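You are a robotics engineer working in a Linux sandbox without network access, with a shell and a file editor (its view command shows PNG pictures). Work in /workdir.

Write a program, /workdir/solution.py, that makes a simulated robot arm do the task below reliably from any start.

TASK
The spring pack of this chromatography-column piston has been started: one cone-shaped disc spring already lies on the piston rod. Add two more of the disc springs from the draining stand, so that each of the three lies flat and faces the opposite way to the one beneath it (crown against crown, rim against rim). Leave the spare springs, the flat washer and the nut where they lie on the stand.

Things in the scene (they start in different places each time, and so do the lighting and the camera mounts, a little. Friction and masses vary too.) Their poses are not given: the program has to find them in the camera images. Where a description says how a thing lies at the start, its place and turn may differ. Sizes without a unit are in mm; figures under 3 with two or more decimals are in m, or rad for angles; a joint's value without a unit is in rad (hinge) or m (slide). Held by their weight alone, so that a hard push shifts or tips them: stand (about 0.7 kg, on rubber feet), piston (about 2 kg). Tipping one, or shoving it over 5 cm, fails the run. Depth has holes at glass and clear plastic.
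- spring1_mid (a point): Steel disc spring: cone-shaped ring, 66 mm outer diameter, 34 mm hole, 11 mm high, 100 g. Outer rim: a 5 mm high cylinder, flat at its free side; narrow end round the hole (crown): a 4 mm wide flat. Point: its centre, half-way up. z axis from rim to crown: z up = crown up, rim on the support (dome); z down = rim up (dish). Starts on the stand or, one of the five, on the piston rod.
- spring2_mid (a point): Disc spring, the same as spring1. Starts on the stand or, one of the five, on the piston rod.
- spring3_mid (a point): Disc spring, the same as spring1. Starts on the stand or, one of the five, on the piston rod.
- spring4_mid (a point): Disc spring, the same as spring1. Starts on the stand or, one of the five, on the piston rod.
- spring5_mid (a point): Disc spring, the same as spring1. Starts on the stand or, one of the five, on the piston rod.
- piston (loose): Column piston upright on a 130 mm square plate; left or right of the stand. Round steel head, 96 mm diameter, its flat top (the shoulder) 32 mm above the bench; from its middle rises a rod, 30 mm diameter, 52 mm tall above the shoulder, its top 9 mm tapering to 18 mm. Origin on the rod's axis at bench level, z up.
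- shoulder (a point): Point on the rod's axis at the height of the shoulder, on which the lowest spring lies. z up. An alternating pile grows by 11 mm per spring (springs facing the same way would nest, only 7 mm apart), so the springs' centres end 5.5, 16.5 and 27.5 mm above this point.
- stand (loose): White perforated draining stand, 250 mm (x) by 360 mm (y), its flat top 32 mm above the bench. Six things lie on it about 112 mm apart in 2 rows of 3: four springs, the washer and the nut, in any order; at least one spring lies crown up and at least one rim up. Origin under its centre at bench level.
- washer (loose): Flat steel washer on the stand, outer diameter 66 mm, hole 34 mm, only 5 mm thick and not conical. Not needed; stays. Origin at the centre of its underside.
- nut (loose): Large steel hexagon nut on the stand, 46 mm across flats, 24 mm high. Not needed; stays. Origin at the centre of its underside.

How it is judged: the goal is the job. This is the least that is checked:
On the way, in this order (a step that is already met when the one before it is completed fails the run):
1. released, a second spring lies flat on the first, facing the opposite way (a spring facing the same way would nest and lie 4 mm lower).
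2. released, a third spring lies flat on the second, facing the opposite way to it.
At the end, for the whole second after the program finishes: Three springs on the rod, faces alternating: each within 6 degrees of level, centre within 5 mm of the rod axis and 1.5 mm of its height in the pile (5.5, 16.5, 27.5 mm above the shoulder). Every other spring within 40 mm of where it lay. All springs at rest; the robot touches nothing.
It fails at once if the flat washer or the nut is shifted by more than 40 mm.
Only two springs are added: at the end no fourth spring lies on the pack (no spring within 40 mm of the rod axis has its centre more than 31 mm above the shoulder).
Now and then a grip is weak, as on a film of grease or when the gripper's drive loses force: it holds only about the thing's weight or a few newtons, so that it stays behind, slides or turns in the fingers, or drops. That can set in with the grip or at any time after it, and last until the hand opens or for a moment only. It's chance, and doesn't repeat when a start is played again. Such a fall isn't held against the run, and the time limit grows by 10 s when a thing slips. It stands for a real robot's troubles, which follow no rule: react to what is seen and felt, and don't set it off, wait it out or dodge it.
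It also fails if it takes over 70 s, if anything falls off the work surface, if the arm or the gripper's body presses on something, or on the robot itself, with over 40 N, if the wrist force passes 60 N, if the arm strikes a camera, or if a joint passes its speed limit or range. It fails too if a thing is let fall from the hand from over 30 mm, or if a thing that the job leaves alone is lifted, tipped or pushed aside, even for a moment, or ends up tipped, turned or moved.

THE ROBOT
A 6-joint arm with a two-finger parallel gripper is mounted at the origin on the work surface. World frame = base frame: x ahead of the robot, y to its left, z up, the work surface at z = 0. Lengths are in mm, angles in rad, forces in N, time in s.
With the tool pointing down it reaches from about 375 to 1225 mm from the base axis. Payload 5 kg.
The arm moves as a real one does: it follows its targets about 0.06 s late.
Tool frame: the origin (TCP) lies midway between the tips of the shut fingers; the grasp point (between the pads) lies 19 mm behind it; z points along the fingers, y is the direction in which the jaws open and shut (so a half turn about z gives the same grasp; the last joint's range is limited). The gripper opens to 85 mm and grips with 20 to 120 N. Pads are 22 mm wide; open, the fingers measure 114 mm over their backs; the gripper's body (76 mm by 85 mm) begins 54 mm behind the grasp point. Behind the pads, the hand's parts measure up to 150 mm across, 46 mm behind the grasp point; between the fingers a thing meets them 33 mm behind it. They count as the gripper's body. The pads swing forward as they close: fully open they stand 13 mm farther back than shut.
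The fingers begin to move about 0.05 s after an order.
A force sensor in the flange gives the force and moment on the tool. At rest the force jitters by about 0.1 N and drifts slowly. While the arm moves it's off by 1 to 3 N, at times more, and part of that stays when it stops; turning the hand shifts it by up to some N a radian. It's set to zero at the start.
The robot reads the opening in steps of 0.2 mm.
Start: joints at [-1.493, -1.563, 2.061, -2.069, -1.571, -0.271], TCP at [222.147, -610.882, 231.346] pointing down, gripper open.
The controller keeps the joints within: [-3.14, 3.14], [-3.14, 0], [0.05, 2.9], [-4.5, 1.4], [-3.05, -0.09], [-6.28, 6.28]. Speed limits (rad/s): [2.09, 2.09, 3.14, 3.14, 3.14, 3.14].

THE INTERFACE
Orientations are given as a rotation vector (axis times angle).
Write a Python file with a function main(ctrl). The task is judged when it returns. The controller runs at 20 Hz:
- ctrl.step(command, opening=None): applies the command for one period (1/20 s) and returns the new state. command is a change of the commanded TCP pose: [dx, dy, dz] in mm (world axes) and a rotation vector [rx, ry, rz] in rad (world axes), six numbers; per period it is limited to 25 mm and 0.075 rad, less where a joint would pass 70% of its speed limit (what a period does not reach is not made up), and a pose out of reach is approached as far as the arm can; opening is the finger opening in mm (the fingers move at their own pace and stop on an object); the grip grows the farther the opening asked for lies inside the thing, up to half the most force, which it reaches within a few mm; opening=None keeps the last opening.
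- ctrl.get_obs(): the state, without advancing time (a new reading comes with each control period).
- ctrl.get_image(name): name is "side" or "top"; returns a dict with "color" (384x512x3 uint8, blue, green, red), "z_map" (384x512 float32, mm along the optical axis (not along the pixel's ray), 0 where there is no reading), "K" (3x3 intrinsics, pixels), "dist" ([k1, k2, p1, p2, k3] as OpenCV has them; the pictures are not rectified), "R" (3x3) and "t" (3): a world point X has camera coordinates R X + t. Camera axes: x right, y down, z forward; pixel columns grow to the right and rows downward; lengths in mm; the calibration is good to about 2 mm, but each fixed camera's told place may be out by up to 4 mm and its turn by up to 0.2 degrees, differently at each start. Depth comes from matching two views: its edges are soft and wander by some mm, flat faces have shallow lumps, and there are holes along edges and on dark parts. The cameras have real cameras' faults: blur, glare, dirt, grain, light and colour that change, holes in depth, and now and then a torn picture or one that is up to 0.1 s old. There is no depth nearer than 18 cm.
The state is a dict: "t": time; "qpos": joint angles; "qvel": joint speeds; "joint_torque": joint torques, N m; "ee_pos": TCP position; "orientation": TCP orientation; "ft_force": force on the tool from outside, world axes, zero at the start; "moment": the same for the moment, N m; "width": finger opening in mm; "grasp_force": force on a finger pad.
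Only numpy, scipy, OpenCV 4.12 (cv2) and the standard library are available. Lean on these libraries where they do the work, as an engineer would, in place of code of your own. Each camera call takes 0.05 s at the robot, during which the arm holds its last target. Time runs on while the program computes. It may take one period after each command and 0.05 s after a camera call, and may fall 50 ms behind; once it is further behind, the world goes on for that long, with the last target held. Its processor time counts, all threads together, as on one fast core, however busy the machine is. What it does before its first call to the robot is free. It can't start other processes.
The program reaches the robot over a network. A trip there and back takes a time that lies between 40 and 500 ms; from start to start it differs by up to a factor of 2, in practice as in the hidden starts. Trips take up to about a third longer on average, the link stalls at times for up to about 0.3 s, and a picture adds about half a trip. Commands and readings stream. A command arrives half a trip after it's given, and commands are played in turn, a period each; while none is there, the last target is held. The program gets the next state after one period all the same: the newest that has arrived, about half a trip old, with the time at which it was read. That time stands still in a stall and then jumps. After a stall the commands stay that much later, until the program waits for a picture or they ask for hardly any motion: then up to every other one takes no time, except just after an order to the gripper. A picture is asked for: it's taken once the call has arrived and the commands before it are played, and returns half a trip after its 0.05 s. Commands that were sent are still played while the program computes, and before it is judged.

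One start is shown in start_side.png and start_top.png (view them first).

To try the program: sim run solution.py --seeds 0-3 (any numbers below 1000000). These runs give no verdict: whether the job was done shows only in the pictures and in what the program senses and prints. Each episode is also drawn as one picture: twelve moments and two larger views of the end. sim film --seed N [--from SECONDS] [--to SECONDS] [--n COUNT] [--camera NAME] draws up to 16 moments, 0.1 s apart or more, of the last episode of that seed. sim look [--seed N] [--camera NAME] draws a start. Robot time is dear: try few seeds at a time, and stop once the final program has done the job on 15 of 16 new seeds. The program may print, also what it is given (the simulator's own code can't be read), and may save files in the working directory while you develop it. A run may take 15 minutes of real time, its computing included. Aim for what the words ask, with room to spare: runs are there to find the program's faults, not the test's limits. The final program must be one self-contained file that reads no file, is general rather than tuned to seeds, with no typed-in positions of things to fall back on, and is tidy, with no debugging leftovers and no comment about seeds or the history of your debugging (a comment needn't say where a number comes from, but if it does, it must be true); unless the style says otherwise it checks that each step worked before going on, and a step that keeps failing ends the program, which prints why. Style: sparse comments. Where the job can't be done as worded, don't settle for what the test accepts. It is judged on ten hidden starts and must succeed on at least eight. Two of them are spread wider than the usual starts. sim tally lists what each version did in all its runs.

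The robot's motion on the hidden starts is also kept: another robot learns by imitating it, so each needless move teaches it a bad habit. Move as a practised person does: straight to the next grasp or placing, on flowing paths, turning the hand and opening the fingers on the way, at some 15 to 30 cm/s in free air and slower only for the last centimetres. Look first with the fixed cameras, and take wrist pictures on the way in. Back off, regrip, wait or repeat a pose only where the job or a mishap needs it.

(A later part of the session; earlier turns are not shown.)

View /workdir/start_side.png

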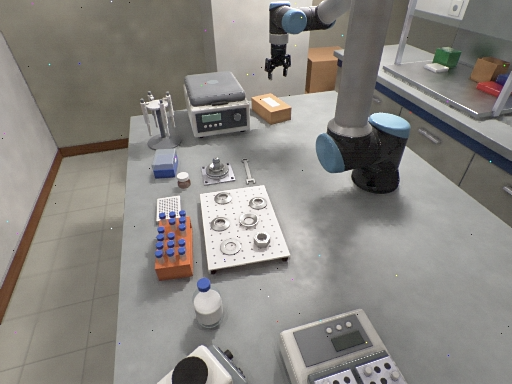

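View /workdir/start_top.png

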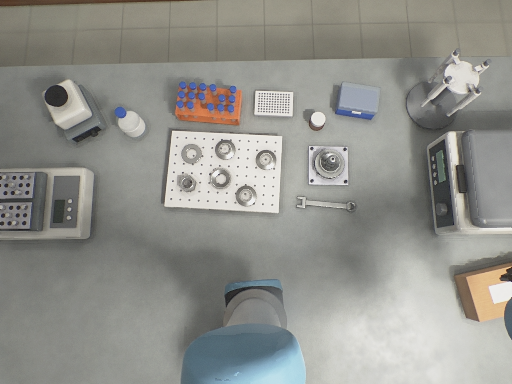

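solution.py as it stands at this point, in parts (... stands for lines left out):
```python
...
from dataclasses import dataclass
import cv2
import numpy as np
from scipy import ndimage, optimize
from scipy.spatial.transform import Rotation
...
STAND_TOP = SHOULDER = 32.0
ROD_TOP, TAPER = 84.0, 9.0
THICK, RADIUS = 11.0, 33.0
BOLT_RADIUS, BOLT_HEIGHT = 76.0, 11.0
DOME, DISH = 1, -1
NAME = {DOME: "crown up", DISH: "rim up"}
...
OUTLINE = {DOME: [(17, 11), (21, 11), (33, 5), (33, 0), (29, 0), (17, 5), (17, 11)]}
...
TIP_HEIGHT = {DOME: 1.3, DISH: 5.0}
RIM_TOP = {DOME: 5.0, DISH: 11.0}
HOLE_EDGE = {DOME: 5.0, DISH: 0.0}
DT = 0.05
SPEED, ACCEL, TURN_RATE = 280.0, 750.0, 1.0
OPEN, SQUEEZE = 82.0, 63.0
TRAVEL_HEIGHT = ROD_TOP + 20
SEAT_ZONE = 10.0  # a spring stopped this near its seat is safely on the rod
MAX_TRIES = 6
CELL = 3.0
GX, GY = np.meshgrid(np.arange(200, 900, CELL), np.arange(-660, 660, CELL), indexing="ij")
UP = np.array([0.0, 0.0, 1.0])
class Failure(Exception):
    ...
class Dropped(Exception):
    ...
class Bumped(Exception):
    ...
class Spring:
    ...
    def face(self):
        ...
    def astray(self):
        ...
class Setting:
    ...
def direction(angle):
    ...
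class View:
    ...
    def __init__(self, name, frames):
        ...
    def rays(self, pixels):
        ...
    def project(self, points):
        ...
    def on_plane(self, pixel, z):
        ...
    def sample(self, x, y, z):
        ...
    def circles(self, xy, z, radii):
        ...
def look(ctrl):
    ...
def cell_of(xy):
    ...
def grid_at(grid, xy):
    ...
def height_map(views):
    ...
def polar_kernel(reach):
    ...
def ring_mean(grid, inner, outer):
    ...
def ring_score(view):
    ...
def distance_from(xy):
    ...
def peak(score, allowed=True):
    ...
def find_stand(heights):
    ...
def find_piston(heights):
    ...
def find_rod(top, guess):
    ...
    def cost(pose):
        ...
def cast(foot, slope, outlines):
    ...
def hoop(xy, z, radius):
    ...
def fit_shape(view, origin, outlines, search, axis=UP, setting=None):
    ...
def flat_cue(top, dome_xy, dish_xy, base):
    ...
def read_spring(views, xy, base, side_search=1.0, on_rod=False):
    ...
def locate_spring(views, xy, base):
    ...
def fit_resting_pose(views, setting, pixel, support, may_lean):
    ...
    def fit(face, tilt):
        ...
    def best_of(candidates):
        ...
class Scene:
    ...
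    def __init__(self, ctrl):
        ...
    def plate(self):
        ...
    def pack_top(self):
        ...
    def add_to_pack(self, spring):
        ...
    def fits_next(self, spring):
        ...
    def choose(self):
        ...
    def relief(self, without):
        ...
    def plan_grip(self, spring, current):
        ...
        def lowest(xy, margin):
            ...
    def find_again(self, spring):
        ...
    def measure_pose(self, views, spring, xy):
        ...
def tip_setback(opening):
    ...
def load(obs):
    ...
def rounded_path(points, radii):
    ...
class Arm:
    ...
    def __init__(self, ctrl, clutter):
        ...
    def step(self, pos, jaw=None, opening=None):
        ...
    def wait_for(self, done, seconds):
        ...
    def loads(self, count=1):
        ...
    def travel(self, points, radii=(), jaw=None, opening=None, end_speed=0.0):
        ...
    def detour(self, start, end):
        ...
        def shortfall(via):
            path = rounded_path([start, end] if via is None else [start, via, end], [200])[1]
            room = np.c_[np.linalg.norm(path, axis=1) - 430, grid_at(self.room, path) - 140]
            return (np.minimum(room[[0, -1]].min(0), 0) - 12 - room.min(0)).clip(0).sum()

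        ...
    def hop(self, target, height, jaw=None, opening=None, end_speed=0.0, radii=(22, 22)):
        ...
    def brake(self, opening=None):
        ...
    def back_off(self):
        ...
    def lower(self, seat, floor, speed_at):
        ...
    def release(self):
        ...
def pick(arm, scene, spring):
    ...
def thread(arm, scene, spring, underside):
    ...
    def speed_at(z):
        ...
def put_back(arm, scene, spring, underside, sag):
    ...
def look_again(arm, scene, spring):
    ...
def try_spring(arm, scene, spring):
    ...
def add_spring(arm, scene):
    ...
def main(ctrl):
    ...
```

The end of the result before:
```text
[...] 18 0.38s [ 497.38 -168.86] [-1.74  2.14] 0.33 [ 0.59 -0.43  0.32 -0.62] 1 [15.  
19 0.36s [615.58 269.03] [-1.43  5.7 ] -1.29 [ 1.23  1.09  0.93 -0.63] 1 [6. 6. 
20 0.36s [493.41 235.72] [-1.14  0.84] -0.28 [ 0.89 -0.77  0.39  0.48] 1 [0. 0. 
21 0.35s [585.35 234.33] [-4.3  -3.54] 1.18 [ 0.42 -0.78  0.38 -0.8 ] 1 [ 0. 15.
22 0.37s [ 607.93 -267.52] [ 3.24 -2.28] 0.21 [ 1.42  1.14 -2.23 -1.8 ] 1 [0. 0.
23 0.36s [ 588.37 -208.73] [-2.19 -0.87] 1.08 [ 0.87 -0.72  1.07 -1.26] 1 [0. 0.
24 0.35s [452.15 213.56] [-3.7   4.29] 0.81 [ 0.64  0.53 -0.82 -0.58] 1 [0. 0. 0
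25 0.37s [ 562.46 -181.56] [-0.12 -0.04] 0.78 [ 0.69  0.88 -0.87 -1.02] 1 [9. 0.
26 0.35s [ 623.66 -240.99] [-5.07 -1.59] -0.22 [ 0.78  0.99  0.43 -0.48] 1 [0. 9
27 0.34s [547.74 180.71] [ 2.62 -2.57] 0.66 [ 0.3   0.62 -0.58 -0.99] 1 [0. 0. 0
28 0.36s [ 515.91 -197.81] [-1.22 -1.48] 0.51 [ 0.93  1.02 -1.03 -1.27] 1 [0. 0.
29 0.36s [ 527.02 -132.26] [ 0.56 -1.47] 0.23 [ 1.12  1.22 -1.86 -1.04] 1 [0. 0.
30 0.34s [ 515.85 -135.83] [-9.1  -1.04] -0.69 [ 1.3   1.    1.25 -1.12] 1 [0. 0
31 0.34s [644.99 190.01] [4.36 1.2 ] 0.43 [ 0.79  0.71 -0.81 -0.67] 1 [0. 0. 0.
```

```bash
cd /workdir; cp solution.py sol_dbg.py; sed -i "/print('DBG/d; s/grid_at(self.room, path) - 140/grid_at(self.room, path) - 125/" solution.py; awk 'length>120{print FILENAME": "FNR}' solution.py; cat solution.py | sed -n '1,420p'
```

```bash
cd /workdir; sed -n '420,$p' solution.py
```

```text
solution.py: 405
solution.py: 416
solution.py: 610
solution.py: 729
solution.py: 765
"""Adds two disc springs to the pack on the piston rod, each facing the other way.

Millimetres, radians, newtons. A "dome" lies crown up, a "dish" rim up.
"""
from dataclasses import dataclass

import cv2
import numpy as np
from scipy import ndimage, optimize
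from scipy.spatial.transform import Rotation

cv2.setNumThreads(1)

STAND_TOP = SHOULDER = 32.0
ROD_TOP, TAPER = 84.0, 9.0
THICK, RADIUS = 11.0, 33.0
BOLT_RADIUS, BOLT_HEIGHT = 76.0, 11.0
DOME, DISH = 1, -1
NAME = {DOME: "crown up", DISH: "rim up"}

# Outlines of solids of revolution, as (radius, height).
OUTLINE = {DOME: [(17, 11), (21, 11), (33, 5), (33, 0), (29, 0), (17, 5), (17, 11)]}
OUTLINE[DISH] = [(r, THICK - z) for r, z in OUTLINE[DOME]]
# Heights above a spring's underside: of the fingertips holding it, its rim's top and its hole's lower edge.
TIP_HEIGHT = {DOME: 1.3, DISH: 5.0}
RIM_TOP = {DOME: 5.0, DISH: 11.0}
HOLE_EDGE = {DOME: 5.0, DISH: 0.0}

DT = 0.05
SPEED, ACCEL, TURN_RATE = 280.0, 750.0, 1.0
OPEN, SQUEEZE = 82.0, 63.0
TRAVEL_HEIGHT = ROD_TOP + 20
SEAT_ZONE = 10.0  # a spring stopped this near its seat is safely on the rod
MAX_TRIES = 6

CELL = 3.0
GX, GY = np.meshgrid(np.arange(200, 900, CELL), np.arange(-660, 660, CELL), indexing="ij")
UP = np.array([0.0, 0.0, 1.0])


class Failure(Exception):
    """The job cannot go on."""


class Dropped(Exception):
    """The spring is not between the fingers."""


class Bumped(Exception):
    """The hand met something in free air."""


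@dataclass(eq=False)
class Spring:
    xy: np.ndarray
    evidence: float  # positive for a dome, negative for a dish
    home: np.ndarray
    base: float = STAND_TOP  # height of its underside's middle
    axis: np.ndarray = None  # set while it lies askew

    @property
    def face(self):
        return DOME if self.evidence > 0 else DISH

    @property
    def astray(self):
        return self.axis is not None or self.base != STAND_TOP or np.linalg.norm(self.xy - self.home) > 20


@dataclass
class Setting:
    """What a fallen spring is seen against."""
    window: np.ndarray  # points that span the part of the picture to be explained
    backdrops: dict  # the views from the start, by camera name
    stand: np.ndarray


def direction(angle):
    return np.array([np.cos(angle), np.sin(angle)])


# ---------------------------------------------------------------- seeing

class View:
    """Three frames of a fixed camera merged, with its told pose levelled on the bench."""

    def __init__(self, name, frames):
        self.name, first = name, frames[0]
        self.K, self.dist, self.R = first["K"], first["dist"], first["R"]
        self.eye = -self.R.T @ first["t"]
        gray = np.median([cv2.cvtColor(f["color"], cv2.COLOR_BGR2GRAY) for f in frames], axis=0)
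        self.shade = np.log(gray + 10).astype(np.float32)

        depth = np.array([f["z_map"] for f in frames])
        count = (depth > 0).sum(0)
        v, u = np.nonzero(count)
        points = self.rays(np.c_[u, v]) * (depth.sum(0)[v, u] / count[v, u])[:, None] + self.eye
        points = points[(points[:, 0] > GX.min()) & (points[:, 0] < GX.max()) & (np.abs(points[:, 1]) < GY.max())]
        rows, heights = np.c_[points[::3, :2], np.ones(len(points[::3]))], points[::3, 2]
        plane = np.zeros(3)
        for band in (14, 7, 5, 5):
            bench = np.abs(heights - rows @ plane) < band
            plane = np.linalg.lstsq(rows[bench], heights[bench], rcond=None)[0]
        level = Rotation.from_rotvec([plane[1], -plane[0], 0]).as_matrix()
        self.R = self.R @ level
        self.cloud = (points - self.eye) @ level + self.eye
        self.cloud[:, 2] -= np.median(self.cloud[::3][bench, 2])

    def rays(self, pixels):
        flat = cv2.undistortPoints(np.asarray(pixels, float).reshape(-1, 1, 2), self.K, self.dist)[:, 0]
        return np.c_[flat, np.ones(len(flat))] @ self.R

    def project(self, points):
        local = (np.asarray(points, float) - self.eye) @ self.R.T
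        pixels = cv2.projectPoints(local.reshape(-1, 3), np.zeros(3), np.zeros(3), self.K, self.dist)[0]
        return pixels.reshape(*local.shape[:-1], 2)

    def on_plane(self, pixel, z):
        ray = self.rays(pixel)[0]
        return (self.eye + ray * (z - self.eye[2]) / ray[2])[:2]

    def sample(self, x, y, z):
        """Log brightness at a 2-D array of world points."""
        pixels = self.project(np.stack(np.broadcast_arrays(x, y, z), -1)).astype(np.float32)
        return cv2.remap(self.shade, pixels, None, cv2.INTER_CUBIC, borderMode=cv2.BORDER_REPLICATE)

    def circles(self, xy, z, radii):
        """Log brightness round circles, one column per radius."""
        angle = np.linspace(0, 2 * np.pi, 48, endpoint=False)[:, None]
        return self.sample(xy[0] + np.cos(angle) * radii, xy[1] + np.sin(angle) * radii, z)


def look(ctrl):
    names = ("top", "side")
    frames = [[ctrl.get_image(name) for name in names] for _ in range(3)]
    return [View(*camera) for camera in zip(names, zip(*frames))]


def cell_of(xy):
    return np.moveaxis((xy - np.array([GX.min(), GY.min()])) / CELL, -1, 0)


def grid_at(grid, xy):
    return ndimage.map_coordinates(grid, cell_of(np.atleast_2d(xy)), order=0, mode="nearest")


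def height_map(views):
    points = np.vstack([view.cloud for view in views])
    points = points[points[:, 2] < 250]
    cells = np.ravel_multi_index(np.round(cell_of(points[:, :2])).astype(int), GX.shape, mode="clip")
    total, count = (ndimage.gaussian_filter(np.bincount(cells, weights, GX.size).reshape(GX.shape), 0.8)
                    for weights in (points[:, 2], np.ones(len(points))))
    return np.where(count > 0.1, total / np.maximum(count, 0.1), np.nan)


def polar_kernel(reach):
    steps = np.arange(-round(reach / CELL), round(reach / CELL) + 1) * CELL
    return np.hypot(steps[:, None], steps), np.arctan2(steps, steps[:, None])


def ring_mean(grid, inner, outer):
    r = polar_kernel(outer)[0]
    kernel = (r >= inner) & (r <= outer)
    return cv2.filter2D(grid.astype(float), -1, kernel / kernel.sum())


def ring_score(view):
    """How well the edges round each cell follow a spring's rim and hole, whatever their contrast."""
    gx, gy = np.gradient(view.sample(GX, GY, STAND_TOP + 7))
    strength = gx * gx + gy * gy + 0.03 ** 2
    r, angle = polar_kernel(40)
    kernel = np.exp(-0.5 * ((r - RADIUS) / 2) ** 2) + 1.3 * np.exp(-0.5 * ((r - 17) / 2) ** 2)
    kernel /= kernel.sum()
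    return (cv2.filter2D((gx * gx - gy * gy) / strength, -1, kernel * np.cos(2 * angle))
            + cv2.filter2D(2 * gx * gy / strength, -1, kernel * np.sin(2 * angle)))


def distance_from(xy):
    return np.hypot(GX - xy[0], GY - xy[1])


def peak(score, allowed=True):
    """The place of the best allowed cell, refined among its neighbours, and its score."""
    masked = np.where(allowed, score, -np.inf)
    k = np.argmax(masked)
    best = masked.flat[k]
    weights = np.where(distance_from((GX.flat[k], GY.flat[k])) < 5, score - 0.6 * best, 0).clip(0) if best > 0 else None
    return np.array([np.average(GX, weights=weights), np.average(GY, weights=weights)]), best


def find_stand(heights):
    """The cells that the stand covers."""
    raised = ndimage.binary_closing((heights > 22) & (heights < 58), np.ones((3, 3)))
    labels, count = ndimage.label(ndimage.binary_opening(raised, np.ones((7, 7))))
    misfit = np.abs(np.bincount(labels.ravel())[1:] * CELL ** 2 / (250 * 360) - 1)
    if count == 0 or misfit.min() > 0.4:
        raise Failure("the stand is not in sight")
    top = labels == 1 + np.argmin(misfit)
    corners = cv2.boxPoints(cv2.minAreaRect(np.argwhere(top)[:, ::-1].astype(np.float32)))
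    return cv2.fillConvexPoly(np.zeros(GX.shape, np.uint8), np.int32(corners.round()), 1) > 0


def find_piston(heights):
    """A rough place: rod, head, plate and bench as rings of falling height."""
    score = sum(ring_mean(np.where(np.isnan(heights), 0.4, (heights > low) & (heights < high)), inner, outer)
                for inner, outer, low, high in ((0, 10, 55, 95), (24, 42, 24, 52), (56, 66, -2, 22), (74, 84, -8, 12)))
    xy, value = peak(score)
    if value < 3:
        raise Failure("the piston is not in sight")
    return xy


def find_rod(top, guess):
    """The rod's axis, as the middle of the four dark bolts in the piston's plate, and the plate's turn."""
    steps = np.arange(-100, 101.0)
    patch = top.sample(guess[0] + steps[:, None], guess[1] + steps, BOLT_HEIGHT)
    spots = cv2.GaussianBlur(patch, (0, 0), 6) - cv2.GaussianBlur(patch, (0, 0), 2.5)

    def cost(pose):
        angles = np.add.outer(np.arange(4) * np.pi / 2, pose[2] / BOLT_RADIUS)
        bolts = [100 + pose[0] + BOLT_RADIUS * np.cos(angles), 100 + pose[1] + BOLT_RADIUS * np.sin(angles)]
        return -np.sqrt(ndimage.map_coordinates(spots, bolts, order=1).clip(0)).mean(0)

    poses = np.mgrid[-15:16:1.5, -15:16:1.5, 0:BOLT_RADIUS * np.pi / 2:2].reshape(3, -1)
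    start = poses[:, np.argmin(cost(poses))]
    best = optimize.minimize(cost, start, method="Nelder-Mead",
                             options={"initial_simplex": start + np.eye(4, 3), "xatol": 0.05})
    if best.fun > -0.25:
        raise Failure("the piston's plate is not in sight")
    return guess + best.x[:2], best.x[2] / BOLT_RADIUS - np.pi / 4


def cast(foot, slope, outlines):
    """For rays foot + slope * z: the outline segment each hits first (-1: none), and the height there."""
    ss, sf, ff = (slope * slope).sum(1), (slope * foot).sum(1), (foot * foot).sum(1)
    segments = [pair for outline in outlines for pair in zip(outline, outline[1:])]
    hit, z = np.full(len(foot), -1), np.full(len(foot), -1e-6)
    for i, ((r0, z0), (r1, z1)) in enumerate(segments):
        if z0 == z1:
            r = np.sqrt(np.abs(ss * z0 * z0 + 2 * sf * z0 + ff))
            heights = [np.where((r - r0) * (r - r1) <= 0, z0, -1.0)]
        else:
            k = (r1 - r0) / (z1 - z0)
            axis_r = r0 - k * z0
            a, b, c = ss - k * k, sf - k * axis_r, ff - axis_r ** 2
            with np.errstate(invalid="ignore", divide="ignore"):
                roots = [(-b + sign * np.sqrt(b * b - a * c)) / a for sign in (1, -1)]
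                heights = [np.where((t - z0) * (t - z1) <= 0, t, -1.0) for t in roots]
        for t in heights:
            hit[t > z] = i
            z = np.maximum(z, t)
    return hit, z, segments


def hoop(xy, z, radius):
    return np.c_[xy + radius * direction(np.linspace(0, 2 * np.pi, 24)).T, np.full(24, z)]


def fit_shape(view, origin, outlines, search, axis=UP, setting=None):
    """Slides a ray-cast solid with smoothly shaded faces up to `search` pixels over the picture.

    Returns the log of the least misfit and the pixel at which the spring's middle then lies.
    """
    sub, pad = 3, 12
    window = view.project(setting.window if setting else hoop(origin[:2], origin[2] + THICK / 2, 42))
    low = np.floor(window.min(0)).astype(int) - 2
    w, h = (np.ceil(window.max(0)).astype(int) + 3 - low).tolist()
    hull = cv2.convexHull(np.int32(16 * (window - low)))
    used = cv2.fillConvexPoly(np.zeros((h, w), np.uint8), hull, 1, shift=4) > 0
    v, u = (np.mgrid[:h * sub, :w * sub].reshape(2, -1) + 0.5) / sub - 0.5
    frame = Rotation.align_vectors(axis, UP)[0].as_matrix()
    rays = view.rays(np.c_[u, v] + low)
    local, eye = rays @ frame, (view.eye - origin) @ frame
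    slope = local[:, :2] / local[:, 2:]
    foot = eye[:2] - slope * eye[2]
    hit, z, segments = cast(foot, slope, outlines)
    if setting:
        to_stand = (STAND_TOP - view.eye[2]) / rays[:, 2]
        over_stand = grid_at(setting.stand, (view.eye + rays * to_stand[:, None])[:, :2])
        hit[over_stand & (to_stand < (z - eye[2]) / local[:, 2])] = -1

    x, y = (foot + slope * z[:, None]).T
    r, angle = np.hypot(x, y), np.arctan2(y, x)
    waves = [np.ones(len(r))] + [wave(n * angle) for n in (1, 2, 3) for wave in (np.cos, np.sin)]
    around = (hit < 0) & (r >= 22)
    layers = [waves[0], around * np.exp(-np.maximum(r - RADIUS, 0) / 6)] + [around * wave for wave in waves[:3]]
    for i, ((r0, z0), (r1, z1)) in enumerate(segments):
        if (hit == i).sum() > 2 * sub * sub:
            terms = 1 if z0 == z1 else 7 if abs(r1 - r0) > 8 else 3
            layers += [(hit == i) * wave for wave in waves[:terms]]
    centre = tuple(low + (np.array([w, h]) - 1) / 2)
    if setting:
        backdrop = cv2.getRectSubPix(setting.backdrops[view.name].shade, (w, h), centre)
        layers.append((hit < 0) * np.kron(backdrop, np.ones((sub, sub))).ravel())
    layers = np.array(layers, np.float32).reshape(-1, h, sub, w, sub).mean((2, 4))
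    basis, weight, _ = np.linalg.svd(ndimage.gaussian_filter(layers, (0, 0.8, 0.8))[:, used].T, full_matrices=False)
    basis = basis[:, weight > 0.05]

    # Gaussian upsampling blurs every sub-pixel shift alike, so that none is favoured.
    patch = cv2.getRectSubPix(view.shade, (w + 2 * pad, h + 2 * pad), centre)
    fine = np.zeros(np.multiply(patch.shape, 4), np.float32)
    fine[::4, ::4] = 16 * (patch - patch.mean())
    fine = cv2.GaussianBlur(fine, (0, 0), 3)
    pixels = np.argwhere(used)[:, ::-1] + pad
    shift = np.zeros(2)
    for step, n in ((0.5, round(search / 0.5)), (0.12, 2)):
        shifts = shift + step * np.mgrid[-n:n + 1, -n:n + 1].reshape(2, -1).T
        seen = cv2.remap(fine, np.float32(4 * (pixels + shifts[:, None])), None, cv2.INTER_LINEAR)
        misfit = np.abs(seen - seen @ basis @ basis.T).mean(1)
        shift = shifts[np.argmin(misfit)]
    return np.log(misfit.min() + 1e-6), view.project(origin + axis * THICK / 2) + shift


def flat_cue(top, dome_xy, dish_xy, base):
    """Evidence for a dome: the flat on top is brighter than the cone, round a dome's hole or at a dish's rim."""
    crown = np.median(np.diff(top.circles(dome_xy, base + THICK, [24, 19])))
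    rim = np.median(np.diff(top.circles(dish_xy, base + THICK, [27, 31])))
    return crown - 1.5 * rim + 0.05


def read_spring(views, xy, base, side_search=1.0, on_rod=False):
    """A level spring's evidence for being a dome, and its place as seen by each camera."""
    top = views[0]
    rod = [[(0, ROD_TOP - base), (9, ROD_TOP - base), (15, ROD_TOP - TAPER - base), (15, 0)]] if on_rod else []
    searches = (0.5 if on_rod else 1.5, side_search)
    fits = {face: [fit_shape(view, np.r_[xy, base], [OUTLINE[face]] + rod, search)
                   for view, search in zip(views, searches)] for face in (DOME, DISH)}
    places = {face: [view.on_plane(pixel, base + THICK / 2) for view, (_, pixel) in zip(views, fits[face])]
              for face in fits}
    evidence = sum(dish[0] - dome[0] for dome, dish in zip(fits[DOME], fits[DISH]))
    evidence += flat_cue(top, places[DOME][0], places[DISH][0], base)
    return evidence, places[DOME if evidence > 0 else DISH]


def locate_spring(views, xy, base):
    """A level spring's evidence and place; the median rejects one fit that went astray."""
    evidence, places = read_spring(views, xy, base)
    return evidence, np.median([xy, *places], axis=0)


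def fit_resting_pose(views, setting, pixel, support, may_lean):
    """The best pose of a spring seen from above at `pixel`, its lowest edge on the support.

    Returns the misfit, the face, the middle and the upward axis.
    """
    top = views[0]

    def fit(face, tilt):
        axis = Rotation.from_rotvec([*tilt, 0]).apply(UP)
        lean = np.linalg.norm(axis[:2])
        z = support + max(r * lean + (THICK / 2 - h) * axis[2] for r, h in OUTLINE[face])
        middle = np.r_[top.on_plane(pixel, z), z]
        misfit = 0.1 * (lean > 0)
        for view, search in zip(views, (1.5, 0.5)):
            cost, seen = fit_shape(view, middle - axis * THICK / 2, [OUTLINE[face]], search, axis, setting)
            misfit += cost
            if view is top:
                middle[:2] = top.on_plane(seen, z)
        return misfit, face, middle, axis, tilt

    def best_of(candidates):
        return min(candidates, key=lambda candidate: candidate[0])

    rings = ((0.0, 1), (0.25, 6), (0.5, 8), (0.8, 8)) if may_lean else ((0.0, 1),)
    tilts = [size * direction(angle) for size, count in rings for angle in np.arange(count) * 2 * np.pi / count]
    poses = [best_of(fit(face, tilt) for tilt in tilts) for face in (DOME, DISH)]
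    for size in (0.15, 0.07) if may_lean else ():
        steps = size * direction(np.arange(4) * np.pi / 2).T
        poses = [best_of([pose] + [fit(pose[1], pose[4] + step) for step in steps]) for pose in poses]
    dome, dish = poses
    cue = flat_cue(top, dome[2][:2], dish[2][:2], support)
    return (dome if dish[0] - dome[0] + cue > 0 else dish)[:4]


class Scene:
    """Where things are, in the top camera's measure; `bias` turns that into the robot's."""

    def __init__(self, ctrl):
        self.ctrl = ctrl
        self.first = views = top, side = look(ctrl)
        heights = height_map(views)
        self.stand = find_stand(heights)

        free = ndimage.binary_erosion(self.stand, iterations=5)
        rise = ring_mean(np.nan_to_num(heights - STAND_TOP, nan=5).clip(-5, 30), 12, 28)
        self.nut, _ = peak(rise, free)
        free &= distance_from(self.nut) > 55
        self.first_rings = ring_score(top)
        rings = []
        for _ in range(5):
            xy, score = peak(self.first_rings, free)
            free &= distance_from(xy) > 62
            if score > 0.28:
                rings.append(xy)
        if len(rings) < 3:
            raise Failure("too few springs are in sight on the stand")
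        # A cone's shade changes round the ring, and it stands taller than the flat washer.
        conical = [top.circles(xy, STAND_TOP + 5, [23, 25, 27]).mean(1).std() + 0.03 * (grid_at(rise, xy)[0] - 3.5)
                   for xy in rings]
        self.washers = [rings.pop(np.argmin(conical))] if len(rings) == 5 or min(conical) < 0.14 else []

        self.side_offset = np.median([np.subtract(*read_spring(views, xy, STAND_TOP, 3)[1]) for xy in rings], axis=0)
        side.eye[:2] += self.side_offset
        self.bias = -0.4 * self.side_offset
        self.springs = [Spring(xy, evidence, xy) for evidence, xy in (locate_spring(views, xy, STAND_TOP) for xy in rings)]

        self.rod, self.plate_turn = find_rod(top, find_piston(heights))
        self.pack = [Spring(self.rod, read_spring(views, self.rod, SHOULDER, on_rod=True)[0], self.rod, SHOULDER)]

        heights = ndimage.median_filter(np.nan_to_num(np.fmin(heights, height_map([top]))), 5)
        known = ndimage.binary_dilation(self.stand | self.plate, iterations=3)
        self.clutter = ndimage.binary_opening((heights > 3.5) & ~known, np.ones((3, 3))) * np.maximum(heights, 7)

    @property
    def plate(self):
        sides = np.stack([GX - self.rod[0], GY - self.rod[1]], -1) @ direction(self.plate_turn + np.array([0, np.pi / 2]))
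        return np.abs(sides).max(-1) < 65

    @property
    def pack_top(self):
```

```text
    def pack_top(self):
        return SHOULDER + THICK * len(self.pack)

    def add_to_pack(self, spring):
        self.springs.remove(spring)
        self.pack.append(spring)

    def fits_next(self, spring):
        return spring.axis is None and spring.face != self.pack[-1].face

    def choose(self):
        """The spring to handle next: one that went astray, or else the nearest that fits."""
        fitting = [s for s in self.springs if self.fits_next(s)]
        for spring in self.springs:
            fits_later = spring.axis is None and len(self.pack) == 1 and spring not in fitting
            if spring.astray and not fits_later:
                return spring
        if not fitting:
            raise Failure(f"no spring lies {NAME[-self.pack[-1].face]}")
        return min(fitting, key=lambda s: (abs(s.evidence) < 0.15, np.linalg.norm(s.xy - self.rod)))

    def relief(self, without):
        """The height of everything but one spring."""
        relief = np.max([self.clutter, self.stand * STAND_TOP, self.plate * BOLT_HEIGHT], axis=0)
        discs = [(self.rod, 48, SHOULDER), (self.rod, 15, ROD_TOP), (self.nut, 27, STAND_TOP + 24)]
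        discs += [(xy, RADIUS, STAND_TOP + 5) for xy in self.washers]
        discs += [(s.xy, RADIUS, s.base + THICK) for s in self.springs if s is not without]
        for xy, radius, height in discs:
            relief = np.maximum(relief, (distance_from(xy) <= radius) * height)
        return relief

    def plan_grip(self, spring, current):
        """The jaws' angle, turned as little as the surroundings allow, and the fingertips' height."""
        angles = current + np.radians(np.arange(-90, 90, 3))
        along, across = np.mgrid[-75:76:6, -36:37:6].reshape(2, -1)
        # How far the hand's underside lies above the fingertips: fingers, knuckles, body.
        hand = np.select([(np.abs(along) > 30) & (np.abs(along) < 60) & (np.abs(across) < 15),
                          np.abs(across) < 20, np.abs(along) < 48], [0, 38, 58], np.inf)
        jaw = direction(angles).T[:, None]
        spots = along[:, None] * jaw + across[:, None] * jaw[..., ::-1] * (-1, 1)
        relief = self.relief(spring)

        def lowest(xy, margin):
            return (grid_at(ndimage.maximum_filter(relief, 2 * margin + 1), xy + spots) - hand).max(1) + 1.2

        tips = spring.base + TIP_HEIGHT[spring.face]
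        wanted = tips if spring.axis is None else tips - 5
        cost = 10 * np.abs(angles - current) + 5 * (lowest(self.rod, 2) - self.pack_top - 2).clip(0)
        for margin, weight in ((0, 20), (1, 3), (2, 2), (3, 1)):
            cost += weight * (lowest(spring.xy, margin) - wanted).clip(0, 10)
        if spring.axis is not None:
            cost += 600 * np.abs(spring.axis[:2] @ direction(angles))
        best = np.argmin(cost)
        clear = lowest(spring.xy, 0 if spring.axis is None else 1)[best]
        if clear > spring.base + RIM_TOP[spring.face] - 2:
            raise Failure("there is no room for the fingers beside a spring")
        return angles[best], max(wanted, clear)

    def find_again(self, spring):
        """Looks for a spring that left the hand: a ring where there was none, or a new top of the pack."""
        views = top, side = look(self.ctrl)
        side.eye[:2] += self.side_offset
        self.rod, self.plate_turn = find_rod(top, self.rod)
        rings = ring_score(top)
        arm = top.cloud[top.cloud[:, 2] > 130]
        arm = (top.eye + (arm - top.eye) * (top.eye[2] - STAND_TOP) / (top.eye[2] - arm[:, 2:]))[:, :2]
        hidden = np.zeros(GX.shape, bool)
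        hidden.flat[np.ravel_multi_index(np.round(cell_of(arm)).astype(int), GX.shape, mode="clip")] = True
        allowed = ~ndimage.binary_dilation(hidden, iterations=6) & (distance_from(self.rod) > 20)

        for other in self.springs:
            xy, score = peak(rings, allowed & (distance_from(other.xy) < 15))
            if other is not spring and not other.astray and score > 0.3:
                other.xy = locate_spring(views, xy, STAND_TOP)[1]
        for xy in self.washers + [s.xy for s in self.springs if s is not spring]:
            allowed &= distance_from(xy) > 12
        before = ndimage.maximum_filter(self.first_rings, 3).clip(0) * (distance_from(spring.home) > 20)
        xy, score = peak(rings - before, allowed)
        evidence, _ = read_spring(views, self.rod, self.pack_top, on_rod=True)
        if evidence * self.pack[-1].face < 0 and score < 0.27:
            spring.evidence = evidence
            self.add_to_pack(spring)
        elif score > 0.18:
            self.measure_pose(views, spring, xy)
        else:
            return False
        return True

    def measure_pose(self, views, spring, xy):
        top = views[0]
        pixel = top.project(np.r_[xy, STAND_TOP + 7])
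        cover = self.stand[distance_from(xy) < 15].mean()
        supports = [height for height, possible in ((STAND_TOP, cover > 0.2), (0.0, cover < 0.9)) if possible]
        window = np.vstack([hoop(top.on_plane(pixel, z), z, 42) for z in (min(supports) + 3, max(supports) + 30)])
        setting = Setting(window, {view.name: view for view in self.first}, self.stand)
        relief = self.relief(spring)
        poses = []
        for support in supports:
            may_lean = relief[distance_from(top.on_plane(pixel, support + 8)) < RADIUS + 2].max() > support
            poses.append((*fit_resting_pose(views, setting, pixel, support, may_lean), support))
        _, face, middle, axis, support = min(poses, key=lambda pose: pose[0])
        spring.evidence = 0.2 * face
        if axis[2] > np.cos(0.16):
            spring.xy, spring.base, spring.axis = middle[:2], support, None
        else:
            spring.xy, spring.base, spring.axis = (middle - 3 * face * axis)[:2], middle[2] - THICK / 2, axis


# ---------------------------------------------------------------- moving

def tip_setback(opening):
    """How far the fingertips stand behind the TCP: the pads swing on 57 mm links."""
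    return 56.0 - np.sqrt(57.15 ** 2 - (opening / 2 - 5) ** 2)


def load(obs):
    """The force on the fingers; sideways it is taken from the moment, which reads steadier."""
    lever = 0.28
    return np.array([-obs["moment"][1] / lever, obs["moment"][0] / lever, obs["ft_force"][2]])


def rounded_path(points, radii):
    """A polyline with its corners rounded, sampled densely."""
    points = np.array(points, float)
    t = np.linspace(0, 1, 30)[:, None]
    parts = [points[:1]]
    for before, corner, after, radius in zip(points, points[1:], points[2:], radii):
        entry, leave = (corner + (end - corner) * min(radius / max(np.linalg.norm(end - corner), 1e-6), share)
                        for end, share in ((parts[-1][-1], 1.0), (after, 0.8)))
        parts.append((1 - t) ** 2 * entry + 2 * t * (1 - t) * corner + t ** 2 * leave)
    path = np.vstack(parts + [points[-1:]])
    length = np.r_[0, np.cumsum(np.linalg.norm(np.diff(path, axis=0), axis=1))]
    s = np.linspace(0, length[-1], int(length[-1]) + 3)
    return s, np.column_stack([np.interp(s, length, column) for column in path.T])


class Arm:
    """Keeps the commanded pose: the hand points down, its jaws open along the angle `jaw`."""

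    def __init__(self, ctrl, clutter):
        self.ctrl = ctrl
        self.obs = ctrl.get_obs()
        self.history = [self.obs]
        self.start = self.pos = self.obs["ee_pos"].copy()
        self.velocity = np.zeros(3)
        tall = (clutter > ROD_TOP - 10) & (distance_from(self.start) > 120)
        self.room = ndimage.distance_transform_edt(~tall) * CELL if tall.any() else np.full(GX.shape, 1e3)
        frame = Rotation.from_rotvec(self.obs["orientation"]).as_matrix()
        self.jaw = np.arctan2(frame[1, 1], frame[0, 1])
        self.holding = False
        self.fresh = True

    def step(self, pos, jaw=None, opening=None):
        jaw = self.jaw if jaw is None else jaw
        obs = self.ctrl.step(np.r_[pos - self.pos, 0, 0, jaw - self.jaw], opening)
        self.velocity, self.pos, self.jaw = pos - self.pos, np.array(pos, float), jaw
        self.fresh, self.obs = obs["t"] > self.obs["t"], obs
        if self.fresh:
            self.history.append(obs)
        if self.holding and obs["grasp_force"] < 1 and obs["width"] < SQUEEZE + 0.8:
            self.holding = False
            raise Dropped

    def wait_for(self, done, seconds):
        for _ in range(round(seconds / DT)):
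            if done(self.obs):
                return True
            self.step(self.pos)
        return done(self.obs)

    def loads(self, count=1):
        return np.median([load(obs) for obs in self.history[-count:]], axis=0)

    def travel(self, points, radii=(), jaw=None, opening=None, end_speed=0.0):
        """One flowing move through rounded corners, turning the hand on the way."""
        s, path = rounded_path([self.pos, *points], radii)
        ds = s[1]
        if ds < 1e-3:
            return
        turn = 0.0 if jaw is None else jaw - self.jaw
        across = np.r_[0, np.cumsum(np.linalg.norm(np.diff(path[:, :2], axis=0), axis=1))]
        u = across / across[-1] if across[-1] > 10 else s / s[-1]
        angles = self.jaw + turn * u * u * (3 - 2 * u)
        bend = np.linalg.norm(np.gradient(np.gradient(path, ds, axis=0), ds, axis=0), axis=1)
        limit = np.minimum(np.sqrt(1.3 * ACCEL / (bend + 1e-9)), TURN_RATE / (np.abs(np.gradient(angles, ds)) + 1e-9))
        limit = limit.clip(0, SPEED)
        limit[[0, -1]] = 0, end_speed
        speed = np.sqrt((limit ** 2 + 2 * ACCEL * np.abs(s[:, None] - s)).min(1))
        times = np.r_[0, np.cumsum(2 * ds / (speed[1:] + speed[:-1]))]
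        for t in np.linspace(0, times[-1], int(np.ceil(times[-1] / DT)) + 1)[1:]:
            self.step(np.array([np.interp(t, times, column) for column in path.T]), np.interp(t, times, angles), opening)
            if t > 0.5 and np.linalg.norm(self.loads() - self.loads(15)) > 15:
                raise Bumped

    def detour(self, start, end):
        """A point to swing by, if the straight way comes too near the base or something tall."""
        middle = (start + end) / np.linalg.norm(start + end)

        def shortfall(via):
            path = rounded_path([start, end] if via is None else [start, via, end], [200])[1]
            room = np.c_[np.linalg.norm(path, axis=1) - 430, grid_at(self.room, path) - 125]
            return (np.minimum(room[[0, -1]].min(0), 0) - 12 - room.min(0)).clip(0).sum()

        return min([None] + [middle * reach for reach in (490, 460, 430)], key=shortfall)

    def hop(self, target, height, jaw=None, opening=None, end_speed=0.0, radii=(22, 22)):
        """Up to the TCP height given, across and straight down."""
        start = self.pos[:2]
        if np.linalg.norm(target[:2] - start) < 4 and (jaw is None or abs(jaw - self.jaw) < 0.1):
            self.travel([target], (), jaw, opening, end_speed)
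            return
        points, corners = [target], []
        if target[2] < height:
            points.insert(0, np.r_[target[:2], height])
            corners.insert(0, radii[1])
        via = self.detour(start, target[:2])
        if via is not None:
            points.insert(0, np.r_[via, (max(height, self.pos[2]) + points[0][2]) / 2])
            corners.insert(0, 200)
        if self.pos[2] < height - 3:
            points.insert(0, np.r_[start, height])
            corners.insert(0, radii[0])
        self.travel(points, corners, jaw, opening, end_speed)

    def brake(self, opening=None):
        for _ in range(4):
            if np.linalg.norm(self.velocity) > 3:
                self.step(self.pos + 0.6 * np.r_[self.velocity[:2], max(self.velocity[2], 0)], opening=opening)

    def back_off(self):
        """Returns at once to above where the arm was last known to be."""
        target = self.obs["ee_pos"] + 6 * UP
        for _ in range(3):
            self.step(self.pos + np.clip(target - self.pos, -12, 12))

    def lower(self, seat, floor, speed_at):
        """Lowers a spring until it is borne or blocked, giving way to side forces.

        `seat` is the TCP height at which a touch is due. Returns that of the touch, or -inf if none above `floor`.
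        """
        zero = self.loads(9)
        blocked = arrived = 0
        while arrived < 3:
            force = self.loads() - zero
            side, z = np.linalg.norm(force[:2]), self.obs["ee_pos"][2]
            # Even the weakest grip is felt to give up the spring's weight.
            borne = z < seat + 0.6 and self.loads(3)[2] - zero[2] > 1.4 + 0.3 * side
            pressed = force[2] > 4 + side
            blocked = blocked + self.fresh if pressed else 0
            if borne or blocked > 5 or (pressed and z < seat + SEAT_ZONE):
                return z
            move = np.zeros(3)
            if self.fresh:
                speed = speed_at(self.pos[2])
                if side > 1.3 and z > seat + 1:
                    move[:2] = 0.4 * force[:2] / side
                    speed = min(speed, 8)
                elif abs(force[2]) < 2 and z > seat + 0.6:
                    zero[2] += 0.2 * force[2]
                if pressed:
                    move[2] = np.clip(0.1 * (force[2] - 8), 0, 1)
                else:
                    # Readings come late: past the seat the command stays close to the last one.
                    deepest = max(floor, min(seat - 0.8, z - 0.6))
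                    move[2] = -np.clip(self.pos[2] - deepest, 0, speed * DT)
                arrived += z < floor + 0.4
            self.step(self.pos + move)
        return -np.inf

    def release(self):
        self.holding = False
        self.step(self.pos, opening=OPEN)
        if not self.wait_for(lambda obs: obs["width"] > 67, 2):
            raise Failure("the gripper does not open")


# ---------------------------------------------------------------- the job

def pick(arm, scene, spring):
    """Grips a spring by its rim, and draws it out if it lies partly under the stand.

    Returns the height of its underside above the TCP.
    """
    xy = spring.xy + scene.bias
    jaw, tips = scene.plan_grip(spring, arm.jaw)
    low = tips - tip_setback(OPEN)
    arm.hop(np.r_[xy, low + 8], TRAVEL_HEIGHT - tip_setback(OPEN), jaw, OPEN, end_speed=70, radii=(22, 45))
    for rest in (5.2, 3.0, 1.6, 0.8):
        arm.step(np.r_[xy, low + rest])
    # The hand rises as the pads swing forward, so that their tips stay level with the rim.
    for opening in np.linspace(OPEN, SQUEEZE, 9)[1:]:
        arm.step(np.r_[xy, tips + 0.3 - tip_setback(opening)], opening=opening)
    if not arm.wait_for(lambda obs: obs["grasp_force"] > 8 and obs["width"] < 68, 0.8):
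        raise Dropped
    arm.holding = True
    underside = spring.base - arm.pos[2]
    overhang = scene.stand & (distance_from(spring.xy) < RADIUS + 3)
    if spring.base == 0 and overhang.any():
        away = spring.xy - (GX[overhang].mean(), GY[overhang].mean())
        depth = RADIUS + 5 - distance_from(spring.xy)[overhang].min()
        arm.travel([arm.pos + np.r_[away / np.linalg.norm(away) * depth, 1.5]])
    return underside


def thread(arm, scene, spring, underside):
    """Lowers the held spring over the rod. Returns how far above its seat it was stopped."""
    target = scene.rod + scene.bias
    seat = scene.pack_top - underside
    taper_end = ROD_TOP - TAPER - HOLE_EDGE[spring.face] - underside
    arm.hop(np.r_[target, ROD_TOP + 3 - HOLE_EDGE[spring.face] / 2 - underside], TRAVEL_HEIGHT - underside, end_speed=30, radii=(45, 14))

    def speed_at(z):
        return min(np.interp(z - taper_end, [-4, 0, 4, 9], [45, 14, 14, 25]),
                   np.interp(z - seat, [0.6, 2, 5, 10], [5, 12, 14, 45]))

    gap = arm.lower(seat, seat - 2.2, speed_at) - seat
    scene.bias = scene.bias + direction(arm.jaw) * (direction(arm.jaw) @ (arm.pos[:2] - target))
    return gap


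def put_back(arm, scene, spring, underside, sag):
    """Lays the held spring where it first lay; its edge may hang up to `sag` below its underside."""
    level = STAND_TOP - underside
    floor = max(level - 2, STAND_TOP + 0.8 - tip_setback(SQUEEZE))
    arm.hop(np.r_[spring.home + scene.bias, max(level, floor) + sag + 8], TRAVEL_HEIGHT - underside + sag, end_speed=20)
    arm.lower(max(level, floor), floor, lambda z: np.interp(z - max(level, floor), [0.5, 4], [5, 16]))
    arm.release()
    spring.xy, spring.base, spring.axis = spring.home, STAND_TOP, None


def look_again(arm, scene, spring):
    """Moves the arm out of the top camera's way, if need be all the way, and finds the spring."""
    bearing = min(np.arctan2(xy[1], xy[0]) for xy in (scene.rod, spring.home, spring.xy))
    for aside in (np.r_[480 * direction(max(bearing - 0.5, -1.2)), 200], arm.start):
        arm.hop(aside, TRAVEL_HEIGHT + 20, opening=OPEN)
        if scene.find_again(spring):
            return
    raise Failure("a spring was lost and is not in sight")


def try_spring(arm, scene, spring):
    """One attempt. Returns False if it leaves the spring's whereabouts in doubt."""
    underside = pick(arm, scene, spring)
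    if not scene.fits_next(spring):
        print("a fallen spring goes back on the stand")
        put_back(arm, scene, spring, underside, 2 if spring.axis is None else 3 + RADIUS * np.linalg.norm(spring.axis[:2]))
        return False
    try:
        gap = thread(arm, scene, spring, underside)
    except Bumped:
        arm.back_off()
        gap = np.inf
    if gap > SEAT_ZONE:
        print("the spring does not go over the rod; laying it back to grip it anew")
        put_back(arm, scene, spring, underside, RADIUS)
        return False
    if gap == -np.inf:
        print("the spring would nest: a face was misread")
        if len(scene.pack) > 1 or abs(spring.evidence) < abs(scene.pack[0].evidence):
            spring.evidence = 3.0 * scene.pack[-1].face
        else:
            scene.pack[0].evidence = 3.0 * spring.face
        put_back(arm, scene, spring, underside, 2)
        return True
    arm.release()
    if gap > 1.5:
        print("the spring came to rest early")
        return False
    scene.add_to_pack(spring)
    return True


def add_spring(arm, scene):
    count = len(scene.pack)
    regripped = False
    for _ in range(MAX_TRIES):
        spring = scene.choose()
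        try:
            known = try_spring(arm, scene, spring)
        except Dropped:
            moved = arm.obs["ee_pos"] - np.r_[spring.xy + scene.bias, spring.base]
            stayed = spring.axis is None and np.linalg.norm(moved[:2]) < 8 and moved[2] < 25
            print("the spring stayed behind" if stayed else "the spring fell from the hand")
            known = regripped = stayed and not regripped
            arm.brake(OPEN)
            arm.release()
        except Bumped:
            print("the hand met something")
            arm.back_off()
            if arm.holding:
                raise Failure("the way is blocked")
            known = False
        if not known:
            look_again(arm, scene, spring)
        if len(scene.pack) > count:
            print(f"spring {len(scene.pack)} lies on the pack, {NAME[scene.pack[-1].face]}")
            return
    raise Failure(f"spring {count + 1} could not be placed in {MAX_TRIES} tries")


def main(ctrl):
    try:
        scene = Scene(ctrl)
        arm = Arm(ctrl, scene.clutter)
        while len(scene.pack) < 3:
            add_spring(arm, scene)
        if arm.pos[2] < ROD_TOP:
            arm.travel([np.r_[arm.pos[:2], TRAVEL_HEIGHT]])
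    except Failure as reason:
        print(f"stopped: {reason}")
    except Bumped:
        print("stopped: the hand met something while clearing the work")
```

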